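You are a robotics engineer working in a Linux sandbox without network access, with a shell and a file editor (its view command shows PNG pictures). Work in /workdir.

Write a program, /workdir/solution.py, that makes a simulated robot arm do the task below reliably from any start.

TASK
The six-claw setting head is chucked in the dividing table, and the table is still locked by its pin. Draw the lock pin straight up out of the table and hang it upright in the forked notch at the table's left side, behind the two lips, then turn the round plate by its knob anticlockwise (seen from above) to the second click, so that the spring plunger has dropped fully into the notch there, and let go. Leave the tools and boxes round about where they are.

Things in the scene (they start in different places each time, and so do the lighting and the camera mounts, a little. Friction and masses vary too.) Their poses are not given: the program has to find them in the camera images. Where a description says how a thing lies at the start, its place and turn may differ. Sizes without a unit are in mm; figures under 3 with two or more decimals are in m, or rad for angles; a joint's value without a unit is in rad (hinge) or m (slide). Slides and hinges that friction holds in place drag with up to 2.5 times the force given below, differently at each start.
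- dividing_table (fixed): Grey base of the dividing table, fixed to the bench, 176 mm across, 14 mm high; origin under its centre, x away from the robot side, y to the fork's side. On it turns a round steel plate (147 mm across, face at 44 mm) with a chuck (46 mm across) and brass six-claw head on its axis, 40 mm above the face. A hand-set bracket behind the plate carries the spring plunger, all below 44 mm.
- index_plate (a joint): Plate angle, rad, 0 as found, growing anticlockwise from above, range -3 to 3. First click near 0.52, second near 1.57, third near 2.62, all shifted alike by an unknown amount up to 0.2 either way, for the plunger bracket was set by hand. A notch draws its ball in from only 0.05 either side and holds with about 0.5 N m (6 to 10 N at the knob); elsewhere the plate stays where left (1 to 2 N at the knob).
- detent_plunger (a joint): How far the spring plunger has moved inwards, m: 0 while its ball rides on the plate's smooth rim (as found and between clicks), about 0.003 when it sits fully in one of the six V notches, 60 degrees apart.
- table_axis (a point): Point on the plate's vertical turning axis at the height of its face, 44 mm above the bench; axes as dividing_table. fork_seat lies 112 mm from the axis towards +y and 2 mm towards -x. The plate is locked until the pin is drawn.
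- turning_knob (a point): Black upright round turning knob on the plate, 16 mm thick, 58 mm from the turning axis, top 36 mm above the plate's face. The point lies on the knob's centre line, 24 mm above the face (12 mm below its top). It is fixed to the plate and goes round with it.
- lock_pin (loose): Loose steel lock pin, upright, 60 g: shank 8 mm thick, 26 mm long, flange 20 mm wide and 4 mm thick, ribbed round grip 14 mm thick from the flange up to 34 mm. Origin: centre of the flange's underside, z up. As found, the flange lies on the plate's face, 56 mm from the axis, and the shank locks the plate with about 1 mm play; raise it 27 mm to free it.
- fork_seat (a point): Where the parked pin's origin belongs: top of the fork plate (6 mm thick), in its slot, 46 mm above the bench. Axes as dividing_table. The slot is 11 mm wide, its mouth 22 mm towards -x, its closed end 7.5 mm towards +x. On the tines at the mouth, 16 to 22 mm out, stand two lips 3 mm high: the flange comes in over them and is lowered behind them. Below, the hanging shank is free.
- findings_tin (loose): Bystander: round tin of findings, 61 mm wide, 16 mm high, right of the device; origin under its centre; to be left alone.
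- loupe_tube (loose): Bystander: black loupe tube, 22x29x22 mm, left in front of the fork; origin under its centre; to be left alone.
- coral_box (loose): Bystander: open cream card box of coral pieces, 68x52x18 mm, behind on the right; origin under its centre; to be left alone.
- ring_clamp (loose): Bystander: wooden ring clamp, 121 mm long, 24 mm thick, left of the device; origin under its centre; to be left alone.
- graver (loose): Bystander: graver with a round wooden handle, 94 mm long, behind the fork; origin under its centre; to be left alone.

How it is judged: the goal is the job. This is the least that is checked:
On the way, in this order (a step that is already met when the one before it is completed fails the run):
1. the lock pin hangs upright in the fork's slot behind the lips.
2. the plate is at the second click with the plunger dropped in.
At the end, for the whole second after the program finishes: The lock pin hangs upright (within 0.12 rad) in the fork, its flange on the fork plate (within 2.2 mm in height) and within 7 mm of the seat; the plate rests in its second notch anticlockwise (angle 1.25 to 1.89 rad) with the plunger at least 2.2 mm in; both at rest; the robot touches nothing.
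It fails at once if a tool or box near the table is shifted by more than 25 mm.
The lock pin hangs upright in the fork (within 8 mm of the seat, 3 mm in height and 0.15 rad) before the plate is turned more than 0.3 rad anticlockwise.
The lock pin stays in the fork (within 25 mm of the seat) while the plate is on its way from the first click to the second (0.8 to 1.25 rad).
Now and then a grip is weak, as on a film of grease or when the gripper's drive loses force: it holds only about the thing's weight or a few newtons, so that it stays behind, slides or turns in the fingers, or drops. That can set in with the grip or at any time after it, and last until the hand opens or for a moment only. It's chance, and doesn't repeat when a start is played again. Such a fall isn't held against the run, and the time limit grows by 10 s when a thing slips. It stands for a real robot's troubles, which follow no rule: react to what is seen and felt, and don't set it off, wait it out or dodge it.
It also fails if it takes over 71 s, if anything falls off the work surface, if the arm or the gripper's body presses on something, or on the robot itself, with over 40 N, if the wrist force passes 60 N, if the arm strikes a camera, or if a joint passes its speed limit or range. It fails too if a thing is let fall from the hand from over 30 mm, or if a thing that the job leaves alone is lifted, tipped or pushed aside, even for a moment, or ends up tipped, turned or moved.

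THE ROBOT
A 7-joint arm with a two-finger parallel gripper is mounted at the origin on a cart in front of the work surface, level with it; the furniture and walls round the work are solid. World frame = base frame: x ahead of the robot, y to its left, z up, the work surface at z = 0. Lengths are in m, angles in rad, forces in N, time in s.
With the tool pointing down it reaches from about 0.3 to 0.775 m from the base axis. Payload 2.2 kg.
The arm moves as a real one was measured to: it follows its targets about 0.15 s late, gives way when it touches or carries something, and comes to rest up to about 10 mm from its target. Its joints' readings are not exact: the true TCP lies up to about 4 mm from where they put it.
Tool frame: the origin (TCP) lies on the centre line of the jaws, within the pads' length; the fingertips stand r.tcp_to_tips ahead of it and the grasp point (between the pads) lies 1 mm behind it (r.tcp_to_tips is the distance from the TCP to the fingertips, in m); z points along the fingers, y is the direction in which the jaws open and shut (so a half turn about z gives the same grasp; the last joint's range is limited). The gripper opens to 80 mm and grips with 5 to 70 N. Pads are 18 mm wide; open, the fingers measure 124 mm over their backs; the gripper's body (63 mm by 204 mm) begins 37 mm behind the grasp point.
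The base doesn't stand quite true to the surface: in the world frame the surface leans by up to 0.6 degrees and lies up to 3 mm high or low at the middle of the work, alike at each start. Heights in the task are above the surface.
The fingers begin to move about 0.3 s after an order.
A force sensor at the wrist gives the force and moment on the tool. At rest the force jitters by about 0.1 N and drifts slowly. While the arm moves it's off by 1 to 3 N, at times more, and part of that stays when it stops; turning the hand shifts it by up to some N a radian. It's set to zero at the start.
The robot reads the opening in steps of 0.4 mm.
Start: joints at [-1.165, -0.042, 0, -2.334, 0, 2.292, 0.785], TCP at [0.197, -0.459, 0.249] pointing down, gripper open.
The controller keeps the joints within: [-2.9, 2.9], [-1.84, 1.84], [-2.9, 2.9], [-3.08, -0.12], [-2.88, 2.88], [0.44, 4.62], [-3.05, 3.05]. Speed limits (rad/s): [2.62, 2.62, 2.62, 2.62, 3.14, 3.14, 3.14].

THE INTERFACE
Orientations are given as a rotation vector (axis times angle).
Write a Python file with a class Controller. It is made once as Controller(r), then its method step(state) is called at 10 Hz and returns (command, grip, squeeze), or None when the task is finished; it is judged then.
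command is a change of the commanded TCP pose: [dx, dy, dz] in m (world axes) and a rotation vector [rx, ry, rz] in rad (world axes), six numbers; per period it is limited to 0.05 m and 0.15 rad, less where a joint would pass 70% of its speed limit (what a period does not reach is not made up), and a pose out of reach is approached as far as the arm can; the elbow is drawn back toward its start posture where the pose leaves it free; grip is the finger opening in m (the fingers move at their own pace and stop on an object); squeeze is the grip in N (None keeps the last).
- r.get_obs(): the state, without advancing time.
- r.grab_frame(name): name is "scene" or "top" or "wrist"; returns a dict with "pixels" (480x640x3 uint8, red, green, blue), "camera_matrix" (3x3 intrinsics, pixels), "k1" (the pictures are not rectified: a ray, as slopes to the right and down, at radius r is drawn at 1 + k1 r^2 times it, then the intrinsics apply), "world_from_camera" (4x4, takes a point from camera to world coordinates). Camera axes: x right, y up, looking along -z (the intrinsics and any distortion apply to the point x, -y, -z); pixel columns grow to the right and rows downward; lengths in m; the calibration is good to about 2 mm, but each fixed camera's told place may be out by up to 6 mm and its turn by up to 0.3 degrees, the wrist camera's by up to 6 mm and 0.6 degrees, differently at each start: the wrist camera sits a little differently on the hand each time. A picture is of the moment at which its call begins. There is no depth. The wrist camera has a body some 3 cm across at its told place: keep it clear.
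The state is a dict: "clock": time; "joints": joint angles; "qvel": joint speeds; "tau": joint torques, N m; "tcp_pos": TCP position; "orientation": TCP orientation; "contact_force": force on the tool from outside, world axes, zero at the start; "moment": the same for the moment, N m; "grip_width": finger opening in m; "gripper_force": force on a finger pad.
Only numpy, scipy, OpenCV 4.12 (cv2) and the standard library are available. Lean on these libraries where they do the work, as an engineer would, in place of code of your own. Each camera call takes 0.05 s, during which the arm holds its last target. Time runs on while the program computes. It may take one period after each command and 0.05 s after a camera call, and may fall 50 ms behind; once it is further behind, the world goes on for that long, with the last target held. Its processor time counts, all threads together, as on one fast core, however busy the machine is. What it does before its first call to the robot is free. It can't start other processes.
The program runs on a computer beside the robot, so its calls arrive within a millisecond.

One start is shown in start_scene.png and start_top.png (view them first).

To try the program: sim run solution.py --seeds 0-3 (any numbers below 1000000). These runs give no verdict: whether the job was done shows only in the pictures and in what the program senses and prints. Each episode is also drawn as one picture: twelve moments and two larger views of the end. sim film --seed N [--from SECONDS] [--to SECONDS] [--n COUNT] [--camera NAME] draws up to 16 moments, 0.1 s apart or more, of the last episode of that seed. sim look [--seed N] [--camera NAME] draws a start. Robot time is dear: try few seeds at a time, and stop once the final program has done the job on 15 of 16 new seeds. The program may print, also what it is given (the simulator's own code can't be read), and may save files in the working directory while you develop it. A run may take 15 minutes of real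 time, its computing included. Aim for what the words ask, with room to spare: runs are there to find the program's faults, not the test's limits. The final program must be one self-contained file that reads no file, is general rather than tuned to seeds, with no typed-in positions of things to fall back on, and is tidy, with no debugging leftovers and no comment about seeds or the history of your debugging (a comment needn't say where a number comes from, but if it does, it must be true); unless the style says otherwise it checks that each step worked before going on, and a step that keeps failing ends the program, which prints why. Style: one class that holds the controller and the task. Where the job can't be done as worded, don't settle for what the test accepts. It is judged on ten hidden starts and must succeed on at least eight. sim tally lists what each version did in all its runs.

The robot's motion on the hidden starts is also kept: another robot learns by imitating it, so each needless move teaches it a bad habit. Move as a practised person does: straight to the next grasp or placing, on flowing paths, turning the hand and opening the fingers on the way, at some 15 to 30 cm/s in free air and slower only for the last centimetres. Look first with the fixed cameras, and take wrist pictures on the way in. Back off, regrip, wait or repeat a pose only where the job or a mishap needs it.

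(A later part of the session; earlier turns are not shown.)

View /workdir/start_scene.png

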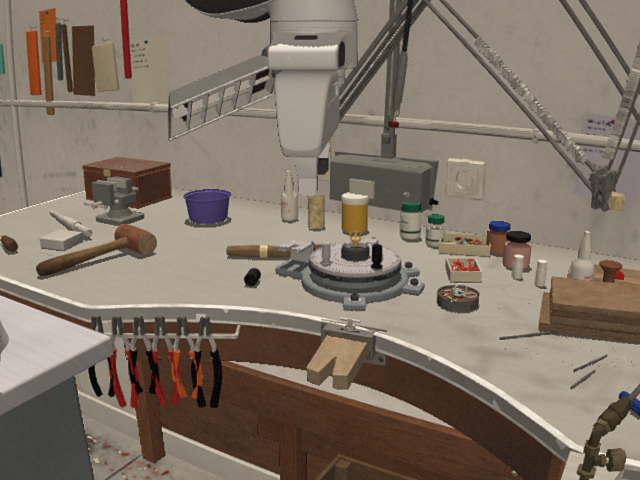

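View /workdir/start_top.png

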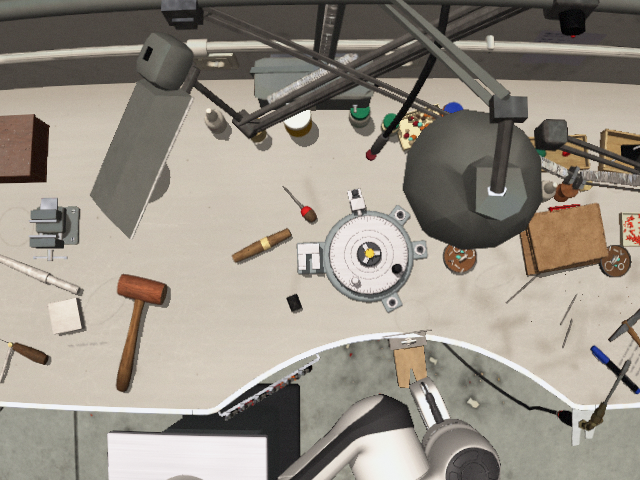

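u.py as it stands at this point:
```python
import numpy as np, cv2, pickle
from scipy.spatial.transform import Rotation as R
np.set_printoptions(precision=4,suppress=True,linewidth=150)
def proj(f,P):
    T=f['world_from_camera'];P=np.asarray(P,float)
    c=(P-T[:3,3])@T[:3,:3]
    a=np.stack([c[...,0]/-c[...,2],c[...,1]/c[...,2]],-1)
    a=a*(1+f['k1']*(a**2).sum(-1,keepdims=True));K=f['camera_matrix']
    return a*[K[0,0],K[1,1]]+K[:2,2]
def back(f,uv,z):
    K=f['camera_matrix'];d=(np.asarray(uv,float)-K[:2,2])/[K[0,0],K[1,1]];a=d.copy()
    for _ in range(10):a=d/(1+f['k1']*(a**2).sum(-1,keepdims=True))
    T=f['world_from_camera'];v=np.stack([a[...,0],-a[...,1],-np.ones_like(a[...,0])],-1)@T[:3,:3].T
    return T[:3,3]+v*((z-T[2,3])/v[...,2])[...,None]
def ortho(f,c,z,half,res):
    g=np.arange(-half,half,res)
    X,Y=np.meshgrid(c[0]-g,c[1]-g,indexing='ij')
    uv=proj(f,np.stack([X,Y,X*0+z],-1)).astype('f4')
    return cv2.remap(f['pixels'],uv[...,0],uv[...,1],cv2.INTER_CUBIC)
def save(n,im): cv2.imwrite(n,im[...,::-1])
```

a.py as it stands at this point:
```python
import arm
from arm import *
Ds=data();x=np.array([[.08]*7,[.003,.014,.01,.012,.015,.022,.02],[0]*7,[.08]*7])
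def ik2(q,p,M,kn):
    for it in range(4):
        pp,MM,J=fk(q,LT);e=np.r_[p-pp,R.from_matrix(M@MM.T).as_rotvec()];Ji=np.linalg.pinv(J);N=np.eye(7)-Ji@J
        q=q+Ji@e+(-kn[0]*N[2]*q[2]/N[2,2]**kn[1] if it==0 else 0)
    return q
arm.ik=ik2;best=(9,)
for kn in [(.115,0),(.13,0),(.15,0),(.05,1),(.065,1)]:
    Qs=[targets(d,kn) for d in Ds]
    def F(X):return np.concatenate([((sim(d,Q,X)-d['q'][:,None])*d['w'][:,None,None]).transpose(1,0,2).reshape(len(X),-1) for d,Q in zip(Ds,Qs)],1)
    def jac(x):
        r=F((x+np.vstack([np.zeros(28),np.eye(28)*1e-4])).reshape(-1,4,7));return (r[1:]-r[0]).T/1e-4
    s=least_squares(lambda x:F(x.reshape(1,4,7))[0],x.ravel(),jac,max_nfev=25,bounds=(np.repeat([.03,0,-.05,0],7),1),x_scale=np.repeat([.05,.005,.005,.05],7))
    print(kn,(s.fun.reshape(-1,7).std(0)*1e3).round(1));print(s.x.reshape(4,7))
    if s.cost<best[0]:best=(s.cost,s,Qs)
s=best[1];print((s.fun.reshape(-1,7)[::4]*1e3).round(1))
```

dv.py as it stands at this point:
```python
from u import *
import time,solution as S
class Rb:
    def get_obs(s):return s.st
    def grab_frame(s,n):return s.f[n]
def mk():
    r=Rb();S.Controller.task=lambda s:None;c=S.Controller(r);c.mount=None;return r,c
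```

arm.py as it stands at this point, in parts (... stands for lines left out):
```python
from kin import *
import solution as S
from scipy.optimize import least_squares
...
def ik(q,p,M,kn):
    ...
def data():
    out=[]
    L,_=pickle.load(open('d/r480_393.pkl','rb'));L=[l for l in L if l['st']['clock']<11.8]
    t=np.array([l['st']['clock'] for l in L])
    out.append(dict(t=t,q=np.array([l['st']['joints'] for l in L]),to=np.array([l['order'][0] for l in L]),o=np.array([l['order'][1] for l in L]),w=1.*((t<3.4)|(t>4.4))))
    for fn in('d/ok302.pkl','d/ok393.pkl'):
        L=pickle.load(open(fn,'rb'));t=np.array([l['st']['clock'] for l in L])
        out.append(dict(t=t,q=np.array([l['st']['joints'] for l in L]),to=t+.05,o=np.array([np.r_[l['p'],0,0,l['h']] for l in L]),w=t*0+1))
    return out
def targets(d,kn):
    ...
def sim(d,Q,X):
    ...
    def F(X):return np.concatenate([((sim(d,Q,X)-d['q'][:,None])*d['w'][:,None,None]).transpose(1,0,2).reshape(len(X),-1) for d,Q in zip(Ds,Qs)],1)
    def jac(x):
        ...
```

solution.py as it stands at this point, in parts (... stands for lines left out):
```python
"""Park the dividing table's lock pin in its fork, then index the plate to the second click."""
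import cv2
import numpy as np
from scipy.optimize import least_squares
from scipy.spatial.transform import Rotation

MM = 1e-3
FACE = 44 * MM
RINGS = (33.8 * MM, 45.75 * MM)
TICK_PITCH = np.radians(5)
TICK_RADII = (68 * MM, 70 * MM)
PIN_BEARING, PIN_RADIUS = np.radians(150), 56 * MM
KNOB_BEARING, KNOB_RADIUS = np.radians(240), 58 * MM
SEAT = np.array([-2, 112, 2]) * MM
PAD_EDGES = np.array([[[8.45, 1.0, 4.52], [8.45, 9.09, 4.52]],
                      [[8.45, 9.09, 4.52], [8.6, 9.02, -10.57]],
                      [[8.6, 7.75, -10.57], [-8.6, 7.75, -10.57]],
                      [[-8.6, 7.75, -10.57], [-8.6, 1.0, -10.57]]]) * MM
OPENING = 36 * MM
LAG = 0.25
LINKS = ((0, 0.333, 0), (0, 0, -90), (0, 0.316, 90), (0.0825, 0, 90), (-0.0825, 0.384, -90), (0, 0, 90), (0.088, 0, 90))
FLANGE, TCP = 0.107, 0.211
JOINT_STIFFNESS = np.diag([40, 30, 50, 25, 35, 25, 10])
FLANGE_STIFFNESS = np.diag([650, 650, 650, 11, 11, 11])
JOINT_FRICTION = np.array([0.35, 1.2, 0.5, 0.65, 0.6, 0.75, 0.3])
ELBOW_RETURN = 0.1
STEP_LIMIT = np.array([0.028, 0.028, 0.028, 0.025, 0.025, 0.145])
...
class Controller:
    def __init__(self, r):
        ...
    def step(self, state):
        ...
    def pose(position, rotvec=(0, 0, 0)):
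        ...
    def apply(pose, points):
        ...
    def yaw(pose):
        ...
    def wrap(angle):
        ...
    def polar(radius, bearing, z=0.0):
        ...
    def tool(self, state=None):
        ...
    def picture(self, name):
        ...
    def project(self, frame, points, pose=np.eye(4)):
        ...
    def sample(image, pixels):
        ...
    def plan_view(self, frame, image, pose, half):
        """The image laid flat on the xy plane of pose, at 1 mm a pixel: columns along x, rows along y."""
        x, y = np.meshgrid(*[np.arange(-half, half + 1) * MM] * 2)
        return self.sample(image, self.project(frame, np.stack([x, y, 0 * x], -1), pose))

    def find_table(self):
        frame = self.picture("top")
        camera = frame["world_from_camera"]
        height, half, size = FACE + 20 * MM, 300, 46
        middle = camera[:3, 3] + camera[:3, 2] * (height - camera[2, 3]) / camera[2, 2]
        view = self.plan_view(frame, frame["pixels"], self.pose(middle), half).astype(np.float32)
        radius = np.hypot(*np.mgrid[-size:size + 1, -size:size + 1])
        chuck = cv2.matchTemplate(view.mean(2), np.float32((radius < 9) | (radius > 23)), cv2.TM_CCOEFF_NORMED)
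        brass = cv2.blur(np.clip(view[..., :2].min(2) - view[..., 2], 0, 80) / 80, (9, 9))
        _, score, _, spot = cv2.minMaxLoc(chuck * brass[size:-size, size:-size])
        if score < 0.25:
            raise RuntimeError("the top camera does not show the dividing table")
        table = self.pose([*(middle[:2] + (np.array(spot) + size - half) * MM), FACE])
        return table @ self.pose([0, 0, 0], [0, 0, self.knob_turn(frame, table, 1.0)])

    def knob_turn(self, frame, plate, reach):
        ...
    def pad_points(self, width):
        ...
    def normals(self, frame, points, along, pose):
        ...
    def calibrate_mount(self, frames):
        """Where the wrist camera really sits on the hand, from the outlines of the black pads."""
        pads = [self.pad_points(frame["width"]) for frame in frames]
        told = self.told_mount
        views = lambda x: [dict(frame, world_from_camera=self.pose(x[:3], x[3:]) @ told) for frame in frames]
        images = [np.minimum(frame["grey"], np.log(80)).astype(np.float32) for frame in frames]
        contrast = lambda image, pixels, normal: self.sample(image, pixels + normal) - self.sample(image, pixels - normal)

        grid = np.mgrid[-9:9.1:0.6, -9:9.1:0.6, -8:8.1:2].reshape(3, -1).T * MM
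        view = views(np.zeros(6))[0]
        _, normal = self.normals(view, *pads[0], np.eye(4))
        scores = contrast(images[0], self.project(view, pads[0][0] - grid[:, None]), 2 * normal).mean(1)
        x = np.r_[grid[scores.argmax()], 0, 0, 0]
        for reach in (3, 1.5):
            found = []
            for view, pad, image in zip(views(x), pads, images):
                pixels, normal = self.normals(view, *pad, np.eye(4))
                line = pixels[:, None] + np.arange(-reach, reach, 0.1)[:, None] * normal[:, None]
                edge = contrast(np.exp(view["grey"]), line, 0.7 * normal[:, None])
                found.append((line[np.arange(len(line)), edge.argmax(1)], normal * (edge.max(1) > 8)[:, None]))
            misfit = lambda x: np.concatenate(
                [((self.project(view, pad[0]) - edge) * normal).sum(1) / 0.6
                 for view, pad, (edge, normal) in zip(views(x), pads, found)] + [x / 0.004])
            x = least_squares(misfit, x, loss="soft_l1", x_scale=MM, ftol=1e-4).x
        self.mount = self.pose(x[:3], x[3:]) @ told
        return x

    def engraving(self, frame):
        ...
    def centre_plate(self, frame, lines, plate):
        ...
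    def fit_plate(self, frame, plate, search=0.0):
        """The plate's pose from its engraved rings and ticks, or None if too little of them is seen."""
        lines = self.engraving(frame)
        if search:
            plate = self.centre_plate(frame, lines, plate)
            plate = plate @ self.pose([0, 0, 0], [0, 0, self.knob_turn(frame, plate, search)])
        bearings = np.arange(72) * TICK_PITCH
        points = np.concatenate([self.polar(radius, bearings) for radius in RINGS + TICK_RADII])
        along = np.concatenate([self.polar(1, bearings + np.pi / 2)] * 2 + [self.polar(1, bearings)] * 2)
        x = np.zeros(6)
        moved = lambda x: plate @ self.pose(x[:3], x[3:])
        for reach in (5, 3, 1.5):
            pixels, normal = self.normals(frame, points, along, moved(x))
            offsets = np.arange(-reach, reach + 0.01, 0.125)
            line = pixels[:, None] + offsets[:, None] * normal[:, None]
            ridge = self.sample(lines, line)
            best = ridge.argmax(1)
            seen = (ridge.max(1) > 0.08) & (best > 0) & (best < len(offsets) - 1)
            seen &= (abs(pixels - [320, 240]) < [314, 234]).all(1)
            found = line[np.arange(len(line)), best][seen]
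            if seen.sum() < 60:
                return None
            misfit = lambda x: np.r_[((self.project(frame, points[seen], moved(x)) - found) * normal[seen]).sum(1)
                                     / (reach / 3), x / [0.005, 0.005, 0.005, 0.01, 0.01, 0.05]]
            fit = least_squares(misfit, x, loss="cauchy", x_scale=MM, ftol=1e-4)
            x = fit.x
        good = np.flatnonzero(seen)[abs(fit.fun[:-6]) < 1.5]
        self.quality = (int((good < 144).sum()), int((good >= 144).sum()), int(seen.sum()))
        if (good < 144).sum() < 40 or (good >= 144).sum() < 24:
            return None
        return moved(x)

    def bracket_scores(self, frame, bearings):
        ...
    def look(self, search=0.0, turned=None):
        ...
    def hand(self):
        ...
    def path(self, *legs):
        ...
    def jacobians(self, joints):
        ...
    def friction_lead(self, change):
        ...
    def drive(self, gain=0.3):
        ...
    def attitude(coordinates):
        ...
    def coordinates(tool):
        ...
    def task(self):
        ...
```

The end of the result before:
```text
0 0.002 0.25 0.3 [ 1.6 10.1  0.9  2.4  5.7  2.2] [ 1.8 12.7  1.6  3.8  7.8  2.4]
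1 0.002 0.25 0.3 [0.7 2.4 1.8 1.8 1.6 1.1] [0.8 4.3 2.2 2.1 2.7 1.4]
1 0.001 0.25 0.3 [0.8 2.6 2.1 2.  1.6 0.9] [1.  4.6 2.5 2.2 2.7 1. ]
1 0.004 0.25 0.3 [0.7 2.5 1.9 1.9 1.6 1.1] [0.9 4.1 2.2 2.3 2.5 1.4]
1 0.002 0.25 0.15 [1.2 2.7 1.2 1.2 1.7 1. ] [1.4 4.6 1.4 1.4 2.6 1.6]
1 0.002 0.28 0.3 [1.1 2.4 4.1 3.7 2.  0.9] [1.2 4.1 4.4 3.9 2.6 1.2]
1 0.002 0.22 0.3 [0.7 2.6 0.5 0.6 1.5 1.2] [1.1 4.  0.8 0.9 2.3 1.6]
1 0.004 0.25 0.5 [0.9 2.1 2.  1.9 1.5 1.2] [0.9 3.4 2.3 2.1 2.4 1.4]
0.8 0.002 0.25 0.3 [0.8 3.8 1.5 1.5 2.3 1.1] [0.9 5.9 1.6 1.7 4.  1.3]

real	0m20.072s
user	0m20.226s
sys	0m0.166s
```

```bash
cd /workdir; sed -i 's/for ff,eps,lag,gain in\[.*\]:/for ff,eps,lag,gain in[(1,.003,.2,.3),(1,.003,.21,.3),(1,.003,.22,.3),(1,.003,.23,.3),(1,.003,.22,.2),(1.1,.003,.22,.25),(1,.003,.22,.45)]:/' cl.py; python3 cl.py
cat > a.py <<'E'
from u import *
L,P=pickle.load(open('d/r480_393.pkl','rb'))
ims=[]
for p in P[5:13]:
    im=p['pixels'][240:460,250:390].astype('f4');im=np.clip((im-50)*5,0,255).astype('u1');ims.append(cv2.resize(im,None,fx=3.4,fy=3.4,interpolation=cv2.INTER_CUBIC))
save('w.png',np.vstack([np.hstack(ims[:4]),np.hstack(ims[4:])]))
E
python3 a.py
```

View /workdir/w.png

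```text
1 0.003 0.2 0.3 [0.8 2.4 1.9 1.4 1.7 1.3] [1.1 3.4 2.2 1.6 2.8 2. ]
1 0.003 0.21 0.3 [0.7 2.3 1.1 0.8 1.6 1.4] [1.1 3.9 1.5 1.  2.5 2. ]
1 0.003 0.22 0.3 [0.6 2.4 0.4 0.6 1.6 1.3] [1.  3.9 0.7 1.  2.3 1.9]
1 0.003 0.23 0.3 [0.6 2.2 0.4 0.7 1.6 1.1] [0.8 3.9 0.6 0.9 2.4 1.8]
1 0.003 0.22 0.2 [1.1 2.4 0.7 0.6 1.7 0.9] [1.4 4.2 1.1 0.8 2.2 1.8]
1.1 0.003 0.22 0.25 [0.7 1.8 0.5 0.7 1.5 1.3] [1.2 3.2 0.8 1.2 1.8 2. ]
1 0.003 0.22 0.45 [0.8 2.4 0.3 0.6 1.5 1.8] [1.6 3.9 0.4 0.7 3.  2.2]
```

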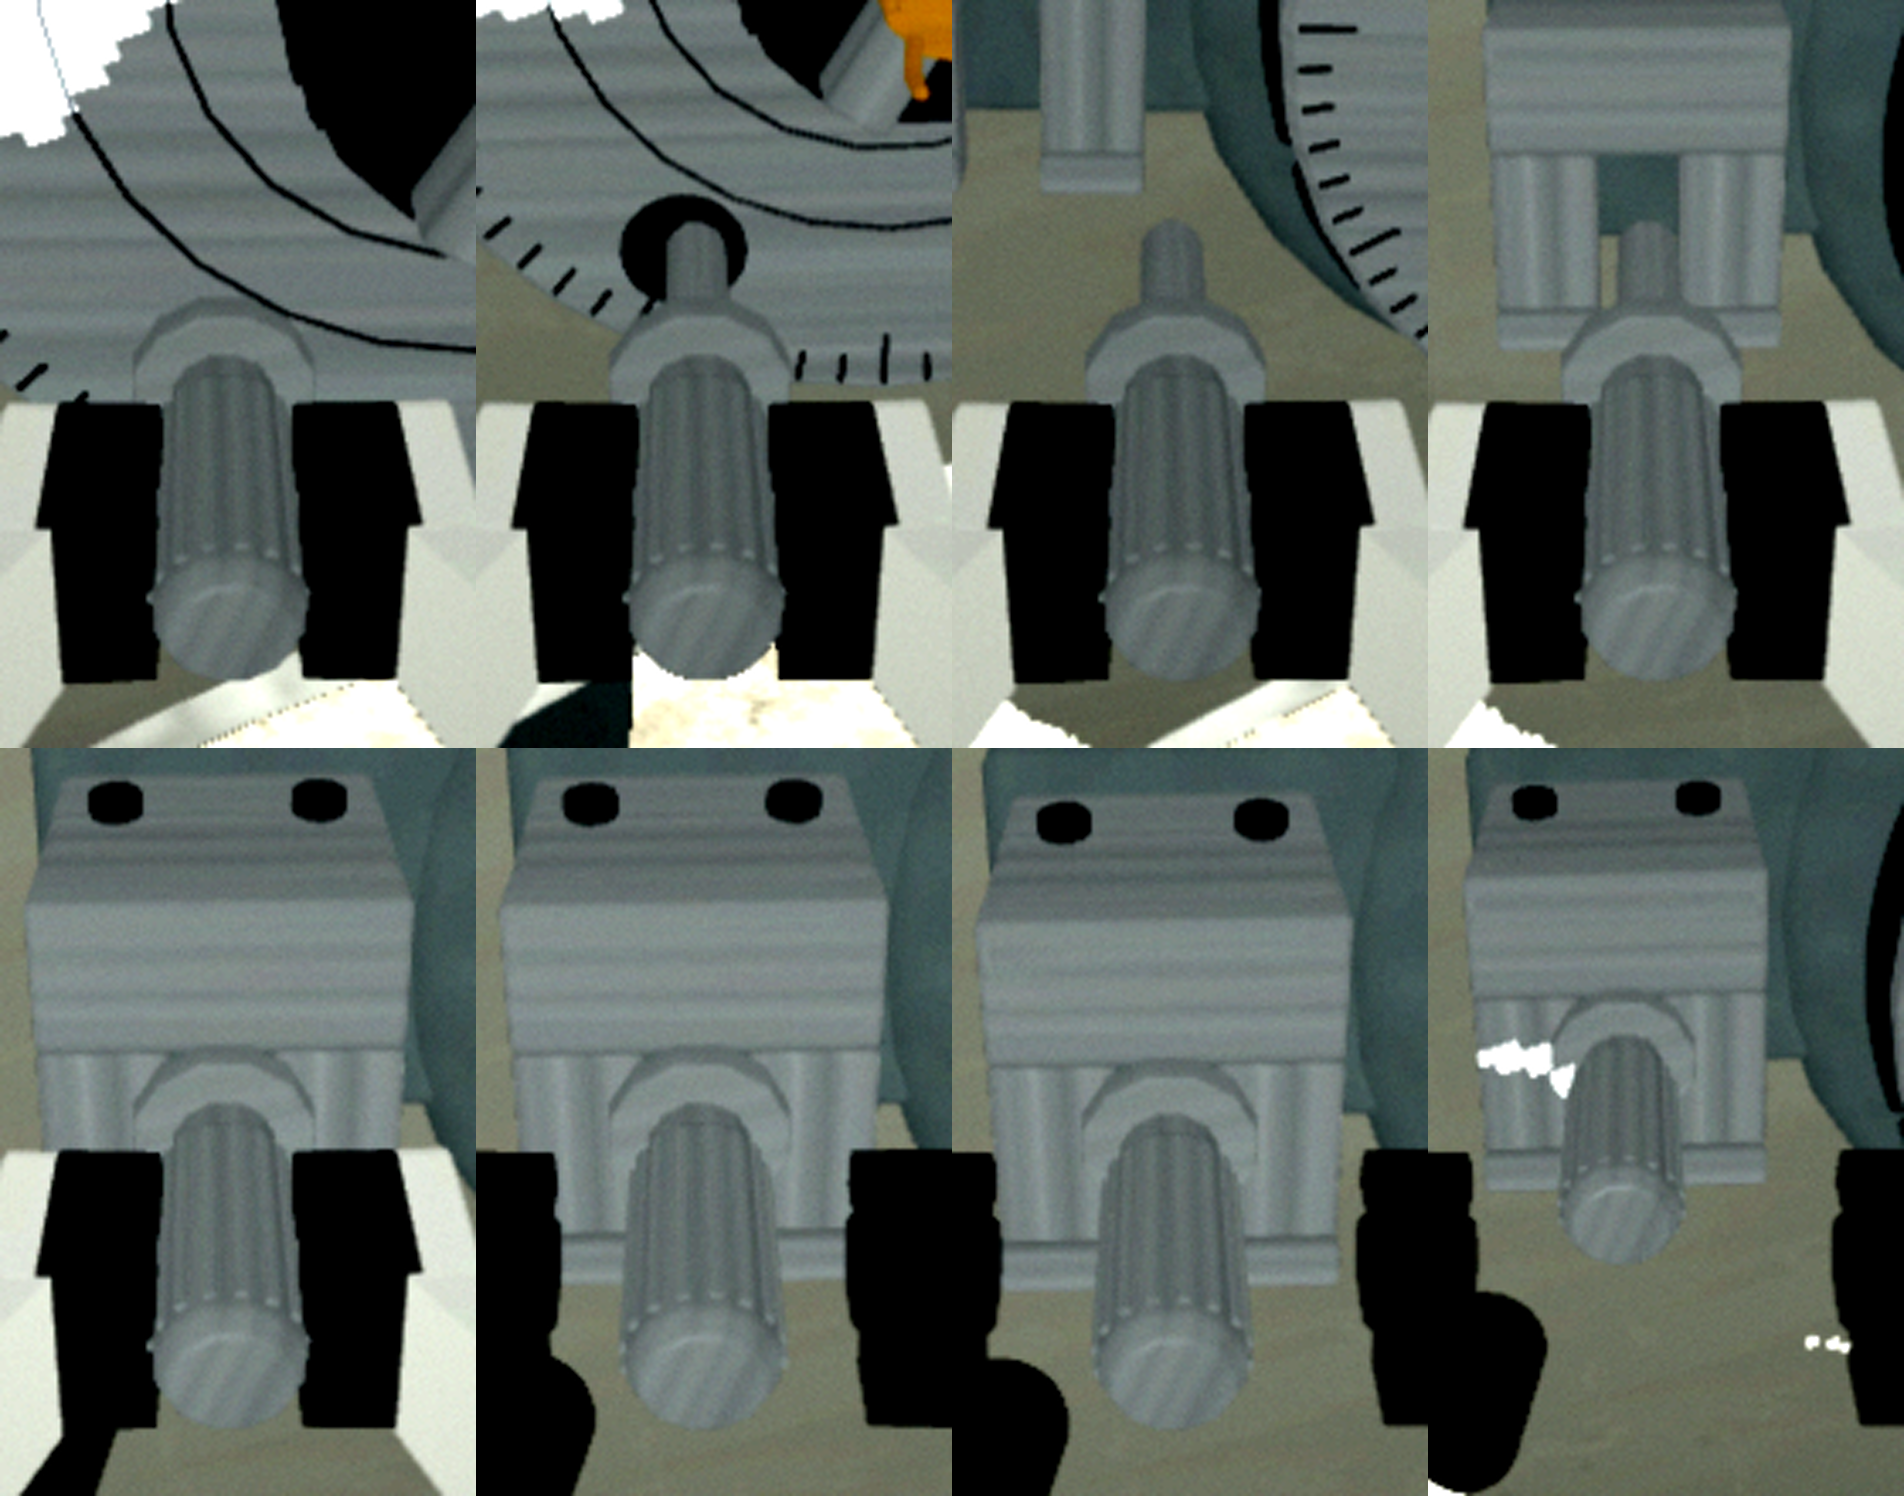

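```bash
cd /workdir; cat > solution.py <<'E'
"""Park the dividing table's lock pin in its fork, then index the plate to the second click.

The top camera finds the table roughly. The wrist camera, whose mount is corrected from the
outline of the finger pads, then fixes it from the rings and ticks engraved on the plate.
Motions are planned in the table frame: origin on the axis at the plate's face, y to the fork.
"""
import cv2
import numpy as np
from scipy.optimize import least_squares
from scipy.spatial.transform import Rotation

MM = 1e-3

# The dividing table, in the table frame.
FACE_HEIGHT = 44 * MM
RING_RADII = (33.8 * MM, 45.75 * MM)
TICK_RADII = (68 * MM, 70 * MM)
TICK_BEARINGS = np.radians(np.arange(0, 360, 5))
PIN_BEARING, PIN_RADIUS = np.radians(150), 56 * MM
KNOB_BEARING, KNOB_RADIUS = np.radians(-120), 58 * MM
BRACKET_BEARINGS = np.radians(20) + np.arange(-0.24, 0.24, 0.002)
SECOND_NOTCH_BEARING = np.radians(-70)
SEAT = np.array([-3, 112.2, 2]) * MM        # midway between the lips and the slot's closed end
SHANK = 26 * MM
PIN_THICKNESS, KNOB_THICKNESS = 14 * MM, 16 * MM

# The hand: outline of one pad in the tool frame, y from the pad's face.
PAD_EDGES = np.array([[[8.45, 1.0, 4.52], [8.45, 9.09, 4.52]],
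                      [[8.45, 9.09, 4.52], [8.6, 9.02, -10.57]],
                      [[8.6, 7.75, -10.57], [-8.6, 7.75, -10.57]],
                      [[-8.6, 7.75, -10.57], [-8.6, 1.0, -10.57]]]) * MM
OPENING = 34 * MM
PIN_SQUEEZE, KNOB_SQUEEZE = 30, 15          # a hard grip on the round knob would brake the plate
PIN_GRASP, KNOB_GRASP, TRAVEL = 22 * MM, 24 * MM, 60 * MM       # TCP heights over the face

# The arm: links as (offset, length, twist in degrees), and how it follows its targets.
LINKS = ((0, 0.333, 0), (0, 0, -90), (0, 0.316, 90), (0.0825, 0, 90),
         (-0.0825, 0.384, -90), (0, 0, 90), (0.088, 0, 90))
FLANGE_REACH, TCP_REACH = 0.107, 0.211
JOINT_STIFFNESS = np.diag([40, 30, 50, 25, 35, 25, 10])
FLANGE_STIFFNESS = np.diag([650, 650, 650, 11, 11, 11])
JOINT_FRICTION = np.array([0.35, 1.25, 0.5, 0.65, 0.65, 0.8, 0.3])
ELBOW_RETURN = 0.1
LAG = 0.225
FREE = np.full(6, 0.3)                      # trim gains on x, y, z and the three angles
SIDEWAYS = FREE * [1, 1, 0, 1, 1, 1]
HELD = np.zeros(6)

PIN_SEEN = 0.3
TRIES = 4


class Controller:
    def __init__(self, r):
        self.r = r
        self.state = None
        self.script = self.task()
        self.grip, self.squeeze = OPENING, PIN_SQUEEZE
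        self.mount = None                   # tool from wrist camera
        self.table = None                   # world from table
        self.angle = 0.0                    # plate angle as last seen
        self.held = None                    # pin in the hand: x offset, depth of its origin, tilt
        self.bracket_votes = np.zeros(len(BRACKET_BEARINGS))
        self.ref = None                     # planned x, y, z, heading, pitch in the table frame
        self.order = None                   # commanded pose, as six coordinates
        self.aims = []                      # recent (time, order without its friction lead)
        self.trim, self.blend, self.sliding = np.zeros(6), np.zeros(3), np.zeros(7)

    def step(self, state):
        self.state = state
        try:
            return next(self.script, None)
        except RuntimeError as why:
            print("Stopped:", why)
            return None

    # ------------------------------------------------------------------ the task

    def task(self):
        self.table = self.find_table()
        self.order = self.coordinates(self.tool())
        self.aims.append((self.state["clock"], self.order))
        self.ref = np.r_[self.hand(), 0]
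        yield from self.approach()
        yield from self.park_pin()
        yield from self.index_plate()

    def approach(self):
        """From the start down around the pin, fixing the table's pose on the way."""
        frame = self.picture("wrist")
        x, y, _ = self.polar(PIN_RADIUS, PIN_BEARING)
        fixed = False
        for tick in self.path((0, 1.5, dict(x=x, y=y, z=TRAVEL + 5 * MM, heading=0))):
            if tick == 2:
                self.mount = self.calibrate_mount(frame)
            if tick >= 13 and not fixed:
                fixed = self.look(search=0.15, locked=True) is not None
            yield self.drive()
            if fixed:
                return
        for _ in range(TRIES):
            if self.look(search=0.15, locked=True) is not None:
                return
            yield self.drive()
        raise RuntimeError("the wrist camera cannot make out the plate")

    def park_pin(self):
        pin = self.polar(PIN_RADIUS, PIN_BEARING)
        for attempt in range(TRIES):
            for tick in self.path((0, 0.5, dict(x=pin[0], y=pin[1], pitch=0)), (0, 0.9, dict(z=pin[2] + PIN_GRASP))):
                if tick == 6:
                    self.look(locked=attempt == 0)
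                yield self.drive()
            if (yield from self.close_on(PIN_THICKNESS, PIN_SQUEEZE)):
                x, _, depth = self.apply(np.linalg.solve(self.tool(), self.table), pin)
                self.held = np.array([x, depth, 0.0])
                if (yield from self.draw_pin()) and (yield from self.carry_pin()):
                    yield from self.lower_pin()
            yield from self.let_go()
            pin = yield from self.rise_and_find_pin()
            if np.linalg.norm(pin - SEAT) < 6 * MM:
                return
        raise RuntimeError("the pin could not be hung in the fork")

    def draw_pin(self):
        """Straight up until the shank is seen to be clear; False if the pin stayed behind."""
        for _ in range(TRIES):
            height = self.pin_goal(SEAT + [0, 0, SHANK + 9 * MM])["z"]
            for _ in self.path((0, 0.7, dict(z=height))):
                yield self.drive(FREE * [0.3, 0.3, 0.3, 1, 1, 1])
            yield self.drive()
            if not self.check_pin():
                return False
            if self.pin_goal(SEAT + [0, 0, SHANK + 9 * MM])["z"] < height + 3 * MM and self.pin_point(-SHANK)[2] > -MM:
                return True
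        return False

    def carry_pin(self):
        """Over to the fork, the shank's tip ending above the slot; False if the pin is lost."""
        goal = self.pin_goal(SEAT + [0, 0, SHANK + 9 * MM])
        for tick in self.path((0, 0.9, goal)):
            if not self.gripping(PIN_THICKNESS) or (tick == 5 and not self.check_pin()):
                return False
            self.blend[2] += 0
            yield self.drive()
        return True

    def lower_pin(self):
        """Line the shank up with the slot and lower the flange onto the fork."""
        for _ in range(TRIES):
            yield self.drive()
            if not self.check_pin():
                return
            for _ in self.path((0, 0.3, self.pin_goal(SEAT + [0, 0, SHANK + 5 * MM]))):
                yield self.drive()
            for _ in range(15):
                if (abs(self.pin_point(-SHANK) - SEAT)[:2] < [2.5 * MM, 0.7 * MM]).all():
                    break
                yield self.drive()
            rest, blocked = self.force()[2], False
            for _ in self.path((0, 0.9, self.pin_goal(SEAT - [0, 0, MM])), (0, 1.1, {})):
                blocked = self.force()[2] - rest > 5
                if blocked or not self.gripping(PIN_THICKNESS):
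                    break
                yield self.drive(SIDEWAYS)
            if not self.check_pin() or self.pin_point(0)[2] < SEAT[2] + 2.5 * MM:
                return
            if blocked:
                for _ in self.path((0, 0.5, self.pin_goal(SEAT + [0, 0, SHANK + 5 * MM]))):
                    yield self.drive(SIDEWAYS)
        raise RuntimeError("the pin's shank will not enter the slot")

    def rise_and_find_pin(self):
        """Lift the open hand off the pin; returns where the pin stands, in the fork or in its hole."""
        for tick in self.path((0, 0.5, dict(z=max(TRAVEL, self.ref[2])))):
            yield self.drive()
        for _ in range(TRIES):
            pin = self.standing_pin(self.look() or self.picture("wrist"))
            if pin is not None:
                return pin
            yield self.drive()
        raise RuntimeError("the pin is neither in the fork nor in its hole")

    def index_plate(self):
        for _ in range(TRIES):
            yield from self.reach_knob()
            click = BRACKET_BEARINGS[self.bracket_votes.argmax()] - SECOND_NOTCH_BEARING
            if (yield from self.close_on(KNOB_THICKNESS, KNOB_SQUEEZE)):
                yield from self.turn_knob(click)
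            self.angle = self.hand_angle()
            yield from self.let_go()
            for _ in self.path((0, 0.5, dict(z=TRAVEL)), (0, 0.7, {})):
                yield self.drive()
            for _ in range(TRIES):
                if self.look(search=1.2) is not None:
                    break
                yield self.drive()
            else:
                raise RuntimeError("the plate's angle cannot be seen")
            if abs(self.angle - click) < 0.02:
                print(f"Done: pin in the fork, plate at {self.angle:.3f} rad, second click expected at {click:.3f} rad")
                return
        raise RuntimeError("the plate does not settle in the second notch")

    def reach_knob(self):
        """To the knob with the jaws along its path, so that a pad's face pushes it."""
        heading = KNOB_BEARING + self.angle
        x, y, _ = self.polar(KNOB_RADIUS, heading)
        swing = 0.4 + abs(heading - self.ref[3]) / 1.42
        ticks = self.path((0, swing, dict(heading=heading, pitch=0)), (0, max(swing - 0.4, 0.4), dict(x=x, y=y)),
                          (max(swing - 0.6, 0.1), 0.8, dict(z=KNOB_GRASP)))
        for tick in ticks:
            if tick in (5, 14):
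                self.look()
            yield self.drive()

    def turn_knob(self, click):
        """Carry the knob round to the click, leaning on until the hand itself has got there."""
        start, twist = self.hand_angle(), self.ref[3] - np.arctan2(self.ref[1], self.ref[0])
        duration = 0.5 + abs(click - start) / 1.1
        rest, lean = self.force(), 0.0
        for tick in range(1, round(10 * duration) + 20):
            if not self.gripping(KNOB_THICKNESS) or np.linalg.norm(self.force() - rest) > 35:
                break
            short = click - self.hand_angle()
            if tick > 10 * duration + 1:
                if abs(short) < 0.02:
                    break
                lean += 0.35 * short
            bearing = KNOB_BEARING + start + (click - start) * self.ease(tick / 10, duration)
            self.ref[:2] = self.polar(KNOB_RADIUS, bearing + lean)[:2]
            self.ref[3] = bearing + lean + twist
            yield self.drive(HELD)
        self.ref[:2] = self.hand()[:2]

    def close_on(self, thickness, squeeze):
        """Close the fingers once they are around the thing; True if it is between them."""
        for _ in range(10):
            if np.linalg.norm(self.hand()[:2] - self.ref[:2]) < 3 * MM:
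                break
            yield self.drive()
        self.grip, self.squeeze = 0.0, squeeze
        for _ in range(12):
            yield self.drive()
            if self.state["grip_width"] < thickness + MM:
                break
        return self.gripping(thickness)

    def let_go(self):
        self.grip = OPENING
        for _ in range(12):
            yield self.drive(HELD)
            if self.state["grip_width"] > KNOB_THICKNESS + 2 * MM:
                return
        raise RuntimeError("the fingers do not open")

    # ------------------------------------------------------------------ what is felt

    def gripping(self, thickness):
        return -3 * MM < self.state["grip_width"] - thickness < 8 * MM

    def force(self):
        return self.state["contact_force"] @ self.table[:3, :3]

    def tool(self):
        return self.pose(self.state["tcp_pos"], self.state["orientation"])

    def hand(self):
        """Measured x, y, z and heading in the table frame."""
        tool = np.linalg.solve(self.table, self.tool())
        return np.r_[tool[:3, 3], self.yaw(tool)]

    def hand_angle(self):
        """The plate angle that puts the knob under the hand."""
        x, y = self.hand()[:2]
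        return self.wrap(np.arctan2(y, x) - KNOB_BEARING)

    @staticmethod
    def pin_in_hand(held):
        """Origin and upward axis of the held pin in the tool frame."""
        x, depth, tilt = np.moveaxis(held, -1, 0)
        down = np.stack([np.sin(tilt), 0 * tilt, np.cos(tilt)], -1)
        return np.stack([x, 0 * x, 0 * x], -1) + depth[..., None] * down, -down

    def pin_point(self, height):
        """A point on the held pin's axis, in the table frame."""
        origin, axis = self.pin_in_hand(self.held)
        return self.apply(np.linalg.solve(self.table, self.tool()), origin + height * axis)

    def pin_goal(self, place):
        """The hand pose that holds the pin upright with its origin at place."""
        x, depth, tilt = self.held
        return dict(x=place[0] - x * np.cos(tilt), y=place[1], z=place[2] + depth + x * np.sin(tilt), pitch=tilt)

    # ------------------------------------------------------------------ motion

    @staticmethod
    def ease(time, duration):
        """Share of a move done, with a trapezoidal speed profile."""
        ramp = min(0.4, duration / 2)
        time = np.clip(time, 0, duration)
        done = time - ramp / 2 + (max(ramp - time, 0) ** 2 - max(time + ramp - duration, 0) ** 2) / (2 * ramp)
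        return done / (duration - ramp)

    def path(self, *legs):
        """Step the reference along overlapping legs (start, duration, goal); yields the tick's number."""
        origin = self.ref.copy()
        goal, changes = origin, []
        for _, _, given in legs:
            new = np.array([given.get(name, old) for name, old in zip(("x", "y", "z", "heading", "pitch"), goal)])
            changes.append(new - goal)
            goal = new
        for tick in range(1, int(10 * max(start + duration for start, duration, _ in legs) + 0.9) + 1):
            self.ref = origin + np.dot([self.ease(tick / 10 - start, duration) for start, duration, _ in legs], changes)
            yield tick

    def drive(self, gains=FREE):
        """The command that follows the reference, trimmed for the arm's slow offset and led for its friction."""
        times, aims = zip(*self.aims)
        due = [np.interp(self.state["clock"] - LAG, times, column) for column in np.transpose(aims)]
        self.trim += gains * (self.wrap(due - self.coordinates(self.tool())) - self.trim)
        self.blend *= 0.6
        attitude = Rotation.from_euler("ZYX", [self.yaw(self.table) + self.ref[3], self.ref[4], np.pi])
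        wanted = self.pose(self.apply(self.table, self.ref[:3]) + self.blend, attitude.as_rotvec())
        change = self.wrap(self.coordinates(wanted) + self.trim - aims[-1])
        lead = self.friction_lead(change)
        step = aims[-1] + change + lead - self.order
        step[:3] *= 0.04 / max(0.04, np.linalg.norm(step[:3]))
        step[3:] *= 0.145 / max(0.145, np.linalg.norm(step[3:]))
        turn = Rotation.from_euler("XYZ", (self.order + step)[3:]) * Rotation.from_euler("XYZ", self.order[3:]).inv()
        self.order = self.order + step
        self.aims = self.aims[-8:] + [(self.r.get_obs()["clock"], self.order - lead)]
        return np.r_[step[:3], turn.as_rotvec()], self.grip, self.squeeze

    def friction_lead(self, change):
        """How far the target must lead the hand for the joints to overcome their dry friction."""
        joints = self.state["joints"]
        frame, axes, origins = np.eye(4), [], []
        for (offset, length, twist), angle in zip(LINKS, joints):
            frame = frame @ self.pose([offset, 0, 0], [np.radians(twist), 0, 0]) @ self.spin(angle, length)
            axes.append(frame[:3, 2])
            origins.append(frame[:3, 3])
        flange, tcp = (np.hstack([np.cross(axes, origins[-1] + reach * axes[-1] - origins), axes]).T
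                       for reach in (FLANGE_REACH, TCP_REACH))
        inverse = np.linalg.pinv(tcp)
        travel = inverse @ change - ELBOW_RETURN * joints[2] * (np.eye(7) - inverse @ tcp)[2]
        self.sliding = np.clip(self.sliding + travel / 0.003, -1, 1)
        stiffness = JOINT_STIFFNESS + flange.T @ FLANGE_STIFFNESS @ flange
        return tcp @ np.linalg.solve(stiffness, JOINT_FRICTION * self.sliding)

    # ------------------------------------------------------------------ seeing the table

    def find_table(self):
        """Rough table pose from the top camera: the brass head in its dark chuck, and the knob."""
        frame = self.picture("top")
        camera = frame["world_from_camera"]
        half, size = 300, 46
        middle = camera[:3, 3] + camera[:3, 2] * (FACE_HEIGHT + 20 * MM - camera[2, 3]) / camera[2, 2]
        view = self.plan_view(frame, frame["pixels"], self.pose(middle), half).astype(np.float32)
        radius = np.hypot(*np.mgrid[-size:size + 1, -size:size + 1])
        chuck = cv2.matchTemplate(view.mean(2), np.float32((radius < 9) | (radius > 23)), cv2.TM_CCOEFF_NORMED)
        brass = cv2.blur(np.clip(view[..., :2].min(2) - view[..., 2], 0, 80) / 80, (9, 9))
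        _, score, _, spot = cv2.minMaxLoc(chuck * brass[size:-size, size:-size])
        if score < 0.25:
            raise RuntimeError("the top camera does not show the dividing table")
        table = self.pose([*(middle[:2] + (np.array(spot) + size - half) * MM), FACE_HEIGHT])
        return table @ self.spin(self.knob_turn(frame, table, 1.0))

    def look(self, search=0.0, locked=False):
        """Refit the table's pose and the plate's angle to a new wrist picture, which is returned if that worked.

        search: how far the angle may be out; locked: the plate is still untouched, so it gives the table's turn.
        """
        frame = self.picture("wrist")
        plate = self.fit_plate(frame, self.table @ self.spin(self.angle), search)
        if plate is None:
            return None
        if not locked:
            self.angle = self.wrap(self.yaw(plate) - self.yaw(self.table))
        before = self.apply(self.table, self.ref[:3])
        self.table = plate @ self.spin(-self.angle)
        self.blend += before - self.apply(self.table, self.ref[:3])
        self.bracket_votes += self.bracket_scores(frame)
        return frame

    def knob_turn(self, frame, plate, reach):
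        """The turn of the plate that puts the knob on the darkest pixels."""
        turns = np.arange(-reach, reach, 0.005)
        knobs = self.polar(KNOB_RADIUS, KNOB_BEARING + turns[:, None], np.array([12, 20, 28]) * MM)
        points = (knobs[:, :, None] + self.polar(7 * MM, np.arange(12) * np.pi / 6)).reshape(len(turns), -1, 3)
        shade = self.sample(cv2.GaussianBlur(frame["grey"], (0, 0), 1.5), self.project(frame, points, plate))
        return turns[shade.mean(1).argmin()]

    def centre_plate(self, frame, lines, plate):
        """Shift a rough plate pose onto the two engraved rings."""
        half, size = 80, 52
        view = cv2.GaussianBlur(np.minimum(self.plan_view(frame, lines, plate, half), 0.2), (0, 0), 1.0)
        radius = np.hypot(*np.mgrid[-size:size + 1, -size:size + 1])
        matches = []
        for scale in np.linspace(0.95, 1.05, 5):
            offset = np.min([abs(radius - scale * ring / MM) for ring in RING_RADII], 0)
            rings = np.exp(-offset ** 2 / 2) - np.exp(-offset ** 2 / 18) / 3
            _, score, _, spot = cv2.minMaxLoc(cv2.matchTemplate(view, np.float32(rings), cv2.TM_CCORR))
            matches.append((score / scale, scale, spot))
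        _, scale, spot = max(matches)
        centre = self.apply(plate, np.r_[np.array(spot) + size - half, 0] * MM)
        eye = frame["world_from_camera"][:3, 3]
        return self.pose(eye + (centre - eye) / scale - plate[:3, 3]) @ plate

    def fit_plate(self, frame, plate, search):
        """The plate's pose from its engraved rings and ticks, or None if too little of them is seen."""
        lines = cv2.morphologyEx(frame["grey"], cv2.MORPH_BLACKHAT, np.ones((7, 7), np.uint8))
        lines = cv2.GaussianBlur(np.minimum(lines, 0.8), (0, 0), 0.8)
        if search:
            plate = self.centre_plate(frame, lines, plate)
            plate = plate @ self.spin(self.knob_turn(frame, plate, search))
        points = np.concatenate([self.polar(radius, TICK_BEARINGS) for radius in RING_RADII + TICK_RADII])
        along = np.concatenate([self.polar(1, TICK_BEARINGS + turn) for turn in (np.pi / 2, np.pi / 2, 0, 0)])
        on_ring = np.arange(len(points)) < len(points) / 2

        def moved(x):
            return plate @ self.pose(x[:3], x[3:])

        def misfit(x):
            gaps = ((self.project(frame, points[seen], moved(x)) - found[seen]) * normal[seen]).sum(1)
            return np.r_[gaps * 3 / reach, x / [0.005, 0.005, 0.005, 0.01, 0.01, 0.05]]

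        x = np.zeros(6)
        for reach in (5, 3, 1.5):
            pixels, normal = self.normals(frame, points, along, moved(x))
            offsets = np.arange(-reach, reach + 0.01, 0.125)
            ridge = self.sample(lines, pixels[:, None] + offsets[:, None] * normal[:, None])
            best = offsets[ridge.argmax(1)]
            found = pixels + best[:, None] * normal
            seen = (ridge.max(1) > 0.08) & (abs(best) < reach) & self.in_view(pixels)
            if seen.sum() < 60:
                return None
            fit = least_squares(misfit, x, loss="cauchy", x_scale=MM, ftol=1e-4)
            x = fit.x
        good = on_ring[seen][abs(fit.fun[:-6]) < 1.5]
        return moved(x) if good.sum() >= 30 and (~good).sum() >= 24 else None

    def bracket_scores(self, frame):
        """How well the top of the plunger's block, 22 by 25 mm, matches the picture at each bearing."""
        outline = np.array([(x, y, 1, 0) for y in (-12.5, 12.5) for x in np.linspace(90, 108, 12)]
                           + [(x, y, 0, 1) for x in (88, 110) for y in np.linspace(-11, 11, 6)]) * MM
        spins = np.stack([self.polar(1, BRACKET_BEARINGS), self.polar(1, BRACKET_BEARINGS + np.pi / 2)], 1)
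        return self.edge_match(frame, outline[:, :2] @ spins - [0, 0, 3 * MM], outline[:, 2:] @ spins, self.table)

    # ------------------------------------------------------------------ seeing the pin

    def check_pin(self):
        """Is the pin still in the fingers? Notes how it has slid or turned in them."""
        if not self.gripping(PIN_THICKNESS):
            return False
        frame = self.look() or self.picture("wrist")
        slides, tilts = np.meshgrid(np.arange(12, 42, 0.5) * MM, np.arange(-0.6, 0.61, 0.04))
        poses = np.stack([np.full(slides.size, self.held[0]), slides.ravel(), tilts.ravel()], -1)
        scores = self.pin_scores(frame, *self.pin_in_hand(poses), frame["tool"])
        near = (abs(poses - self.held) < [1, 1.2 * MM, 0.07]).all(1)
        if scores.max() > max(PIN_SEEN, scores[near].max(initial=0) + 0.08):
            self.held = poses[scores.argmax()]
        return True

    def standing_pin(self, frame):
        """The pin's origin if it is seen upright in the fork or in its hole, else None."""
        fork = SEAT + np.mgrid[-18:5:0.5, -2:2.1:0.5, 0:1].reshape(3, -1).T * MM
        hole = self.polar(PIN_RADIUS, PIN_BEARING + self.angle) + np.mgrid[-1:1.1:0.5, -1:1.1:0.5, 0:1].reshape(3, -1).T * MM
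        places = np.concatenate([fork, hole])
        scores = self.pin_scores(frame, places, np.broadcast_to([0, 0, 1.0], places.shape), self.table)
        return places[scores.argmax()] if scores.max() > PIN_SEEN else None

    def pin_scores(self, frame, origins, axes, pose):
        """How well the outline of the pin's flange and grip matches the picture for each origin and axis."""
        rims = [(radius, height, turn, -np.sin(turn), np.cos(turn), 0)
                for radius, height, span, count in ((9.9, 0, 1.2, 10), (9.9, 4, 1.5, 12), (6.8, 33, 3.0, 18))
                for turn in np.linspace(-span, span, count)]
        sides = [(7, height, turn, 0, 0, 1) for turn in (-1.5, 1.5) for height in np.linspace(9, 30, 5)]
        radius, height, turn, *tangent = np.transpose(rims + sides)
        eye = self.apply(np.linalg.inv(pose), frame["world_from_camera"][:3, 3])
        across = np.cross(axes, eye - origins)
        across /= np.linalg.norm(across, axis=1, keepdims=True)
        bases = np.stack([np.cross(across, axes), across, axes], 1)
        points = origins[:, None] + self.polar(radius, turn, height) @ bases * MM
        return self.edge_match(frame, points, np.transpose(tangent) @ bases * MM, pose)

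    # ------------------------------------------------------------------ cameras

    def picture(self, name):
        state = self.r.get_obs()
        frame = dict(self.r.grab_frame(name))
        frame["grey"] = np.log(cv2.cvtColor(frame["pixels"], cv2.COLOR_RGB2GRAY).astype(np.float32) + 8)
        frame["tool"], frame["width"] = self.pose(state["tcp_pos"], state["orientation"]), state["grip_width"]
        if name == "wrist" and self.mount is not None:
            frame["world_from_camera"] = frame["tool"] @ self.mount
        return frame

    def calibrate_mount(self, frame):
        """Where the wrist camera really sits on the hand, from the outlines of the black pads."""
        told = np.linalg.solve(frame["tool"], frame["world_from_camera"])
        edges = PAD_EDGES + [0, frame["width"] / 2, 0]
        edges = np.concatenate([edges, edges[:, ::-1] * [1, -1, 1]])
        along = np.repeat(edges[:, 1] - edges[:, 0], 7, 0)
        points = np.repeat(edges[:, 0], 7, 0) + along * np.tile(np.linspace(0.2, 0.8, 7), len(edges))[:, None]

        def view(x):
            return dict(frame, world_from_camera=self.pose(x[:3], x[3:]) @ told)

        def contrast(image, pixels, normal):
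            return self.sample(image, pixels + normal) - self.sample(image, pixels - normal)

        def misfit(x):
            return np.r_[((self.project(view(x), points) - found) * normal).sum(1)[seen] / 0.6, x / 0.004]

        x = np.zeros(6)
        shifts = np.mgrid[-9:9.1:0.6, -9:9.1:0.6, -8:8.1:2].reshape(3, -1).T * MM
        _, normal = self.normals(view(x), points, along)
        darks = np.minimum(frame["grey"], np.float32(np.log(80)))
        x[:3] = shifts[contrast(darks, self.project(view(x), points - shifts[:, None]), 2 * normal).mean(1).argmax()]
        for reach in (3, 1.5):
            pixels, normal = self.normals(view(x), points, along)
            line = pixels[:, None] + np.arange(-reach, reach, 0.1)[:, None] * normal[:, None]
            edge = contrast(np.exp(frame["grey"]), line, 0.7 * normal[:, None])
            found, seen = line[np.arange(len(line)), edge.argmax(1)], edge.max(1) > 8
            x = least_squares(misfit, x, loss="soft_l1", x_scale=MM, ftol=1e-4).x
        if seen.mean() < 0.6:
            raise RuntimeError("the wrist camera does not show the finger pads")
        return self.pose(x[:3], x[3:]) @ told

    def edge_match(self, frame, points, along, pose):
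        """Per row of points: how well the picture's edges, however faint, run along them (-1 to 1)."""
        if "edges" not in frame:
            image = cv2.GaussianBlur(np.log(frame["pixels"].astype(np.float32) + 8), (0, 0), 0.8)
            dx, dy = cv2.Sobel(image, -1, 1, 0, scale=1 / 8), cv2.Sobel(image, -1, 0, 1, scale=1 / 8)
            xx, yy, xy = (cv2.transform(product, np.ones((1, 3))) for product in (dx * dx, dy * dy, dx * dy))
            frame["edges"] = cv2.GaussianBlur(np.dstack([xx - yy, 2 * xy]) / (xx + yy + 2e-4)[..., None], (0, 0), 0.7)
        pixels, normal = self.normals(frame, points, along, pose)
        nx, ny = normal[..., 0], normal[..., 1]
        return (self.sample(frame["edges"], pixels) * np.stack([nx * nx - ny * ny, 2 * nx * ny], -1)).sum(-1).mean(-1)

    def project(self, frame, points, pose=np.eye(4)):
        ray = self.apply(np.linalg.solve(frame["world_from_camera"], pose), points)
        slope = ray[..., :2] / ray[..., 2:] * [-1, 1]
        slope = slope * (1 + frame["k1"] * np.minimum((slope ** 2).sum(-1, keepdims=True), 1.5))
        matrix = frame["camera_matrix"]
        return slope * matrix.diagonal()[:2] + matrix[:2, 2]

    def normals(self, frame, points, along, pose=np.eye(4)):
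        """Pixels of points on edges, and the edges' unit normals in the picture."""
        pixels = self.project(frame, points, pose)
        tangent = self.project(frame, points + 0.01 * along, pose) - pixels
        return pixels, tangent[..., ::-1] * [1, -1] / np.linalg.norm(tangent, axis=-1, keepdims=True)

    def plan_view(self, frame, image, pose, half):
        """The image laid flat on the xy plane of pose, at 1 mm a pixel: columns along x, rows along y."""
        x, y = np.meshgrid(*[np.arange(-half, half + 1) * MM] * 2)
        return self.sample(image, self.project(frame, np.stack([x, y, 0 * x], -1), pose))

    @staticmethod
    def sample(image, pixels):
        values = cv2.remap(image, pixels.reshape(-1, pixels.shape[-2], 2).astype(np.float32), None, cv2.INTER_CUBIC)
        return values.reshape(pixels.shape[:-1] + image.shape[2:])

    @staticmethod
    def in_view(pixels):
        return (abs(pixels - [320, 240]) < [314, 234]).all(-1)

    # ------------------------------------------------------------------ geometry

    @staticmethod
    def pose(position, rotvec=(0, 0, 0)):
        matrix = np.eye(4)
        matrix[:3, :3] = Rotation.from_rotvec(rotvec).as_matrix()
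        matrix[:3, 3] = position
        return matrix

    def spin(self, angle, rise=0.0):
        return self.pose([0, 0, rise], [0, 0, angle])

    @staticmethod
    def coordinates(tool):
        """Position, tilts about x and y, and heading of a tool that points down."""
        return np.r_[tool[:3, 3], Rotation.from_matrix(tool[:3, :3] * [1, -1, -1]).as_euler("XYZ")]

    @staticmethod
    def apply(pose, points):
        return np.asarray(points) @ pose[:3, :3].T + pose[:3, 3]

    @staticmethod
    def polar(radius, bearing, z=0.0):
        return np.stack(np.broadcast_arrays(radius * np.cos(bearing), radius * np.sin(bearing), z), -1)

    @staticmethod
    def yaw(pose):
        return np.arctan2(pose[1, 0], pose[0, 0])

    @staticmethod
    def wrap(angle):
        return (angle + np.pi) % (2 * np.pi) - np.pi
E
sed -i '/self.blend\[2\] += 0/d' solution.py
cat >> dv.py <<'E'
def frame(p):
    return dict(p,grey=np.log(cv2.cvtColor(p['pixels'],cv2.COLOR_RGB2GRAY).astype('f4')+8))
E
cat > a.py <<'E'
from dv import *
L,P=pickle.load(open('d/r480_393.pkl','rb'));r,c=mk()
for p in P[3:]:
    f=frame(p);ang=1.58 if p['t']>16 else 0;t=time.process_time()
    pl=c.fit_plate(f,p['table']@c.spin(ang),1.2 if ang else 0);c.table=p['table'] if pl is None else pl@c.spin(-c.wrap(c.yaw(pl)-c.yaw(p['table'])))
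    b=c.bracket_scores(f)
    slides, tilts = np.meshgrid(np.arange(12, 42, 0.5) * 1e-3, np.arange(-0.6, 0.61, 0.04))
    poses = np.stack([np.full(slides.size, -.0017), slides.ravel(), tilts.ravel()], -1)
    sc=c.pin_scores(f,*c.pin_in_hand(poses),f['tool']);far=abs(poses[:,1]-poses[sc.argmax(),1])>.003;t=time.process_time()-t
    ps=c.pin_scores
    def w(*a):
        global S2;S2=ps(*a);return S2
    c.pin_scores=w;sp=c.standing_pin(f);c.pin_scores=ps
    print('%.2f'%p['t'],pl is not None,'br %.3f %.2f'%(S.BRACKET_BEARINGS[b.argmax()],b.max()),'hand',poses[sc.argmax()],'%.2f %.2f'%(sc.max(),sc[far].max()),'stand',sp,'%.2f %.2f'%(S2[:-25].max(),S2[-25:].max()),'%.3f'%t)
E
python3 a.py
```

```text
2.05 True br 0.579 0.00 hand [-0.0017  0.035   0.32  ] 0.21 0.20 stand [-0.049  0.028  0.   ] 0.14 0.46 0.077
2.80 True br 0.109 0.00 hand [-0.0017  0.0225  0.08  ] 0.35 0.30 stand [-0.0485  0.028   0.    ] 0.14 0.50 0.058
3.55 True br 0.109 0.00 hand [-0.0017  0.0225  0.    ] 0.65 0.53 stand [-0.048   0.0275  0.    ] 0.15 0.62 0.059
4.30 True br 0.471 0.05 hand [-0.0017  0.023  -0.04  ] 0.66 0.54 stand [-0.0485  0.027   0.    ] 0.14 0.35 0.065
4.95 True br 0.471 0.73 hand [-0.0017  0.0225  0.    ] 0.60 0.51 stand [-0.0485  0.0275  0.    ] 0.27 0.42 0.062
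5.80 True br 0.479 0.83 hand [-0.0017  0.0225  0.    ] 0.60 0.53 stand None 0.25 0.28 0.055
7.45 True br 0.479 0.84 hand [-0.0017  0.0225  0.    ] 0.61 0.52 stand [-0.0025  0.1122  0.002 ] 0.58 0.20 0.057
8.00 True br 0.479 0.83 hand [-0.0017  0.0225  0.    ] 0.50 0.39 stand [-0.002   0.1122  0.002 ] 0.46 0.21 0.056
8.35 True br 0.479 0.85 hand [-0.0017  0.0215 -0.04  ] 0.35 0.30 stand [-0.002   0.1122  0.002 ] 0.49 0.17 0.054
8.70 True br 0.479 0.84 hand [-0.0017  0.0395 -0.04  ] 0.20 0.18 stand [-0.002   0.1122  0.002 ] 0.51 0.25 0.060
9.25 True br 0.483 0.72 hand [-0.0017  0.0175  0.6   ] 0.12 0.09 stand [-0.0025  0.1122  0.002 ] 0.51 0.27 0.063
9.90 True br 0.473 0.72 hand [-0.0017  0.0415  0.4   ] 0.31 0.31 stand None 0.11 0.29 0.061
10.55 True br 0.121 0.21 hand [-0.0017  0.04    0.32  ] 0.30 0.26 stand None 0.00 0.04 0.060
11.30 True br 0.109 0.00 hand [-0.0017  0.041  -0.24  ] 0.46 0.45 stand None 0.00 0.03 0.061
16.55 False br 0.469 0.46 hand [-0.0017  0.024   0.12  ] 0.47 0.41 stand None 0.00 0.00 0.076
17.10 True br 0.473 0.79 hand [-0.0017  0.0315  0.44  ] 0.23 0.15 stand None 0.00 0.00 0.072
17.65 True br 0.467 0.68 hand [-0.0017  0.0305  0.56  ] 0.22 0.18 stand None 0.00 0.00 0.065
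```

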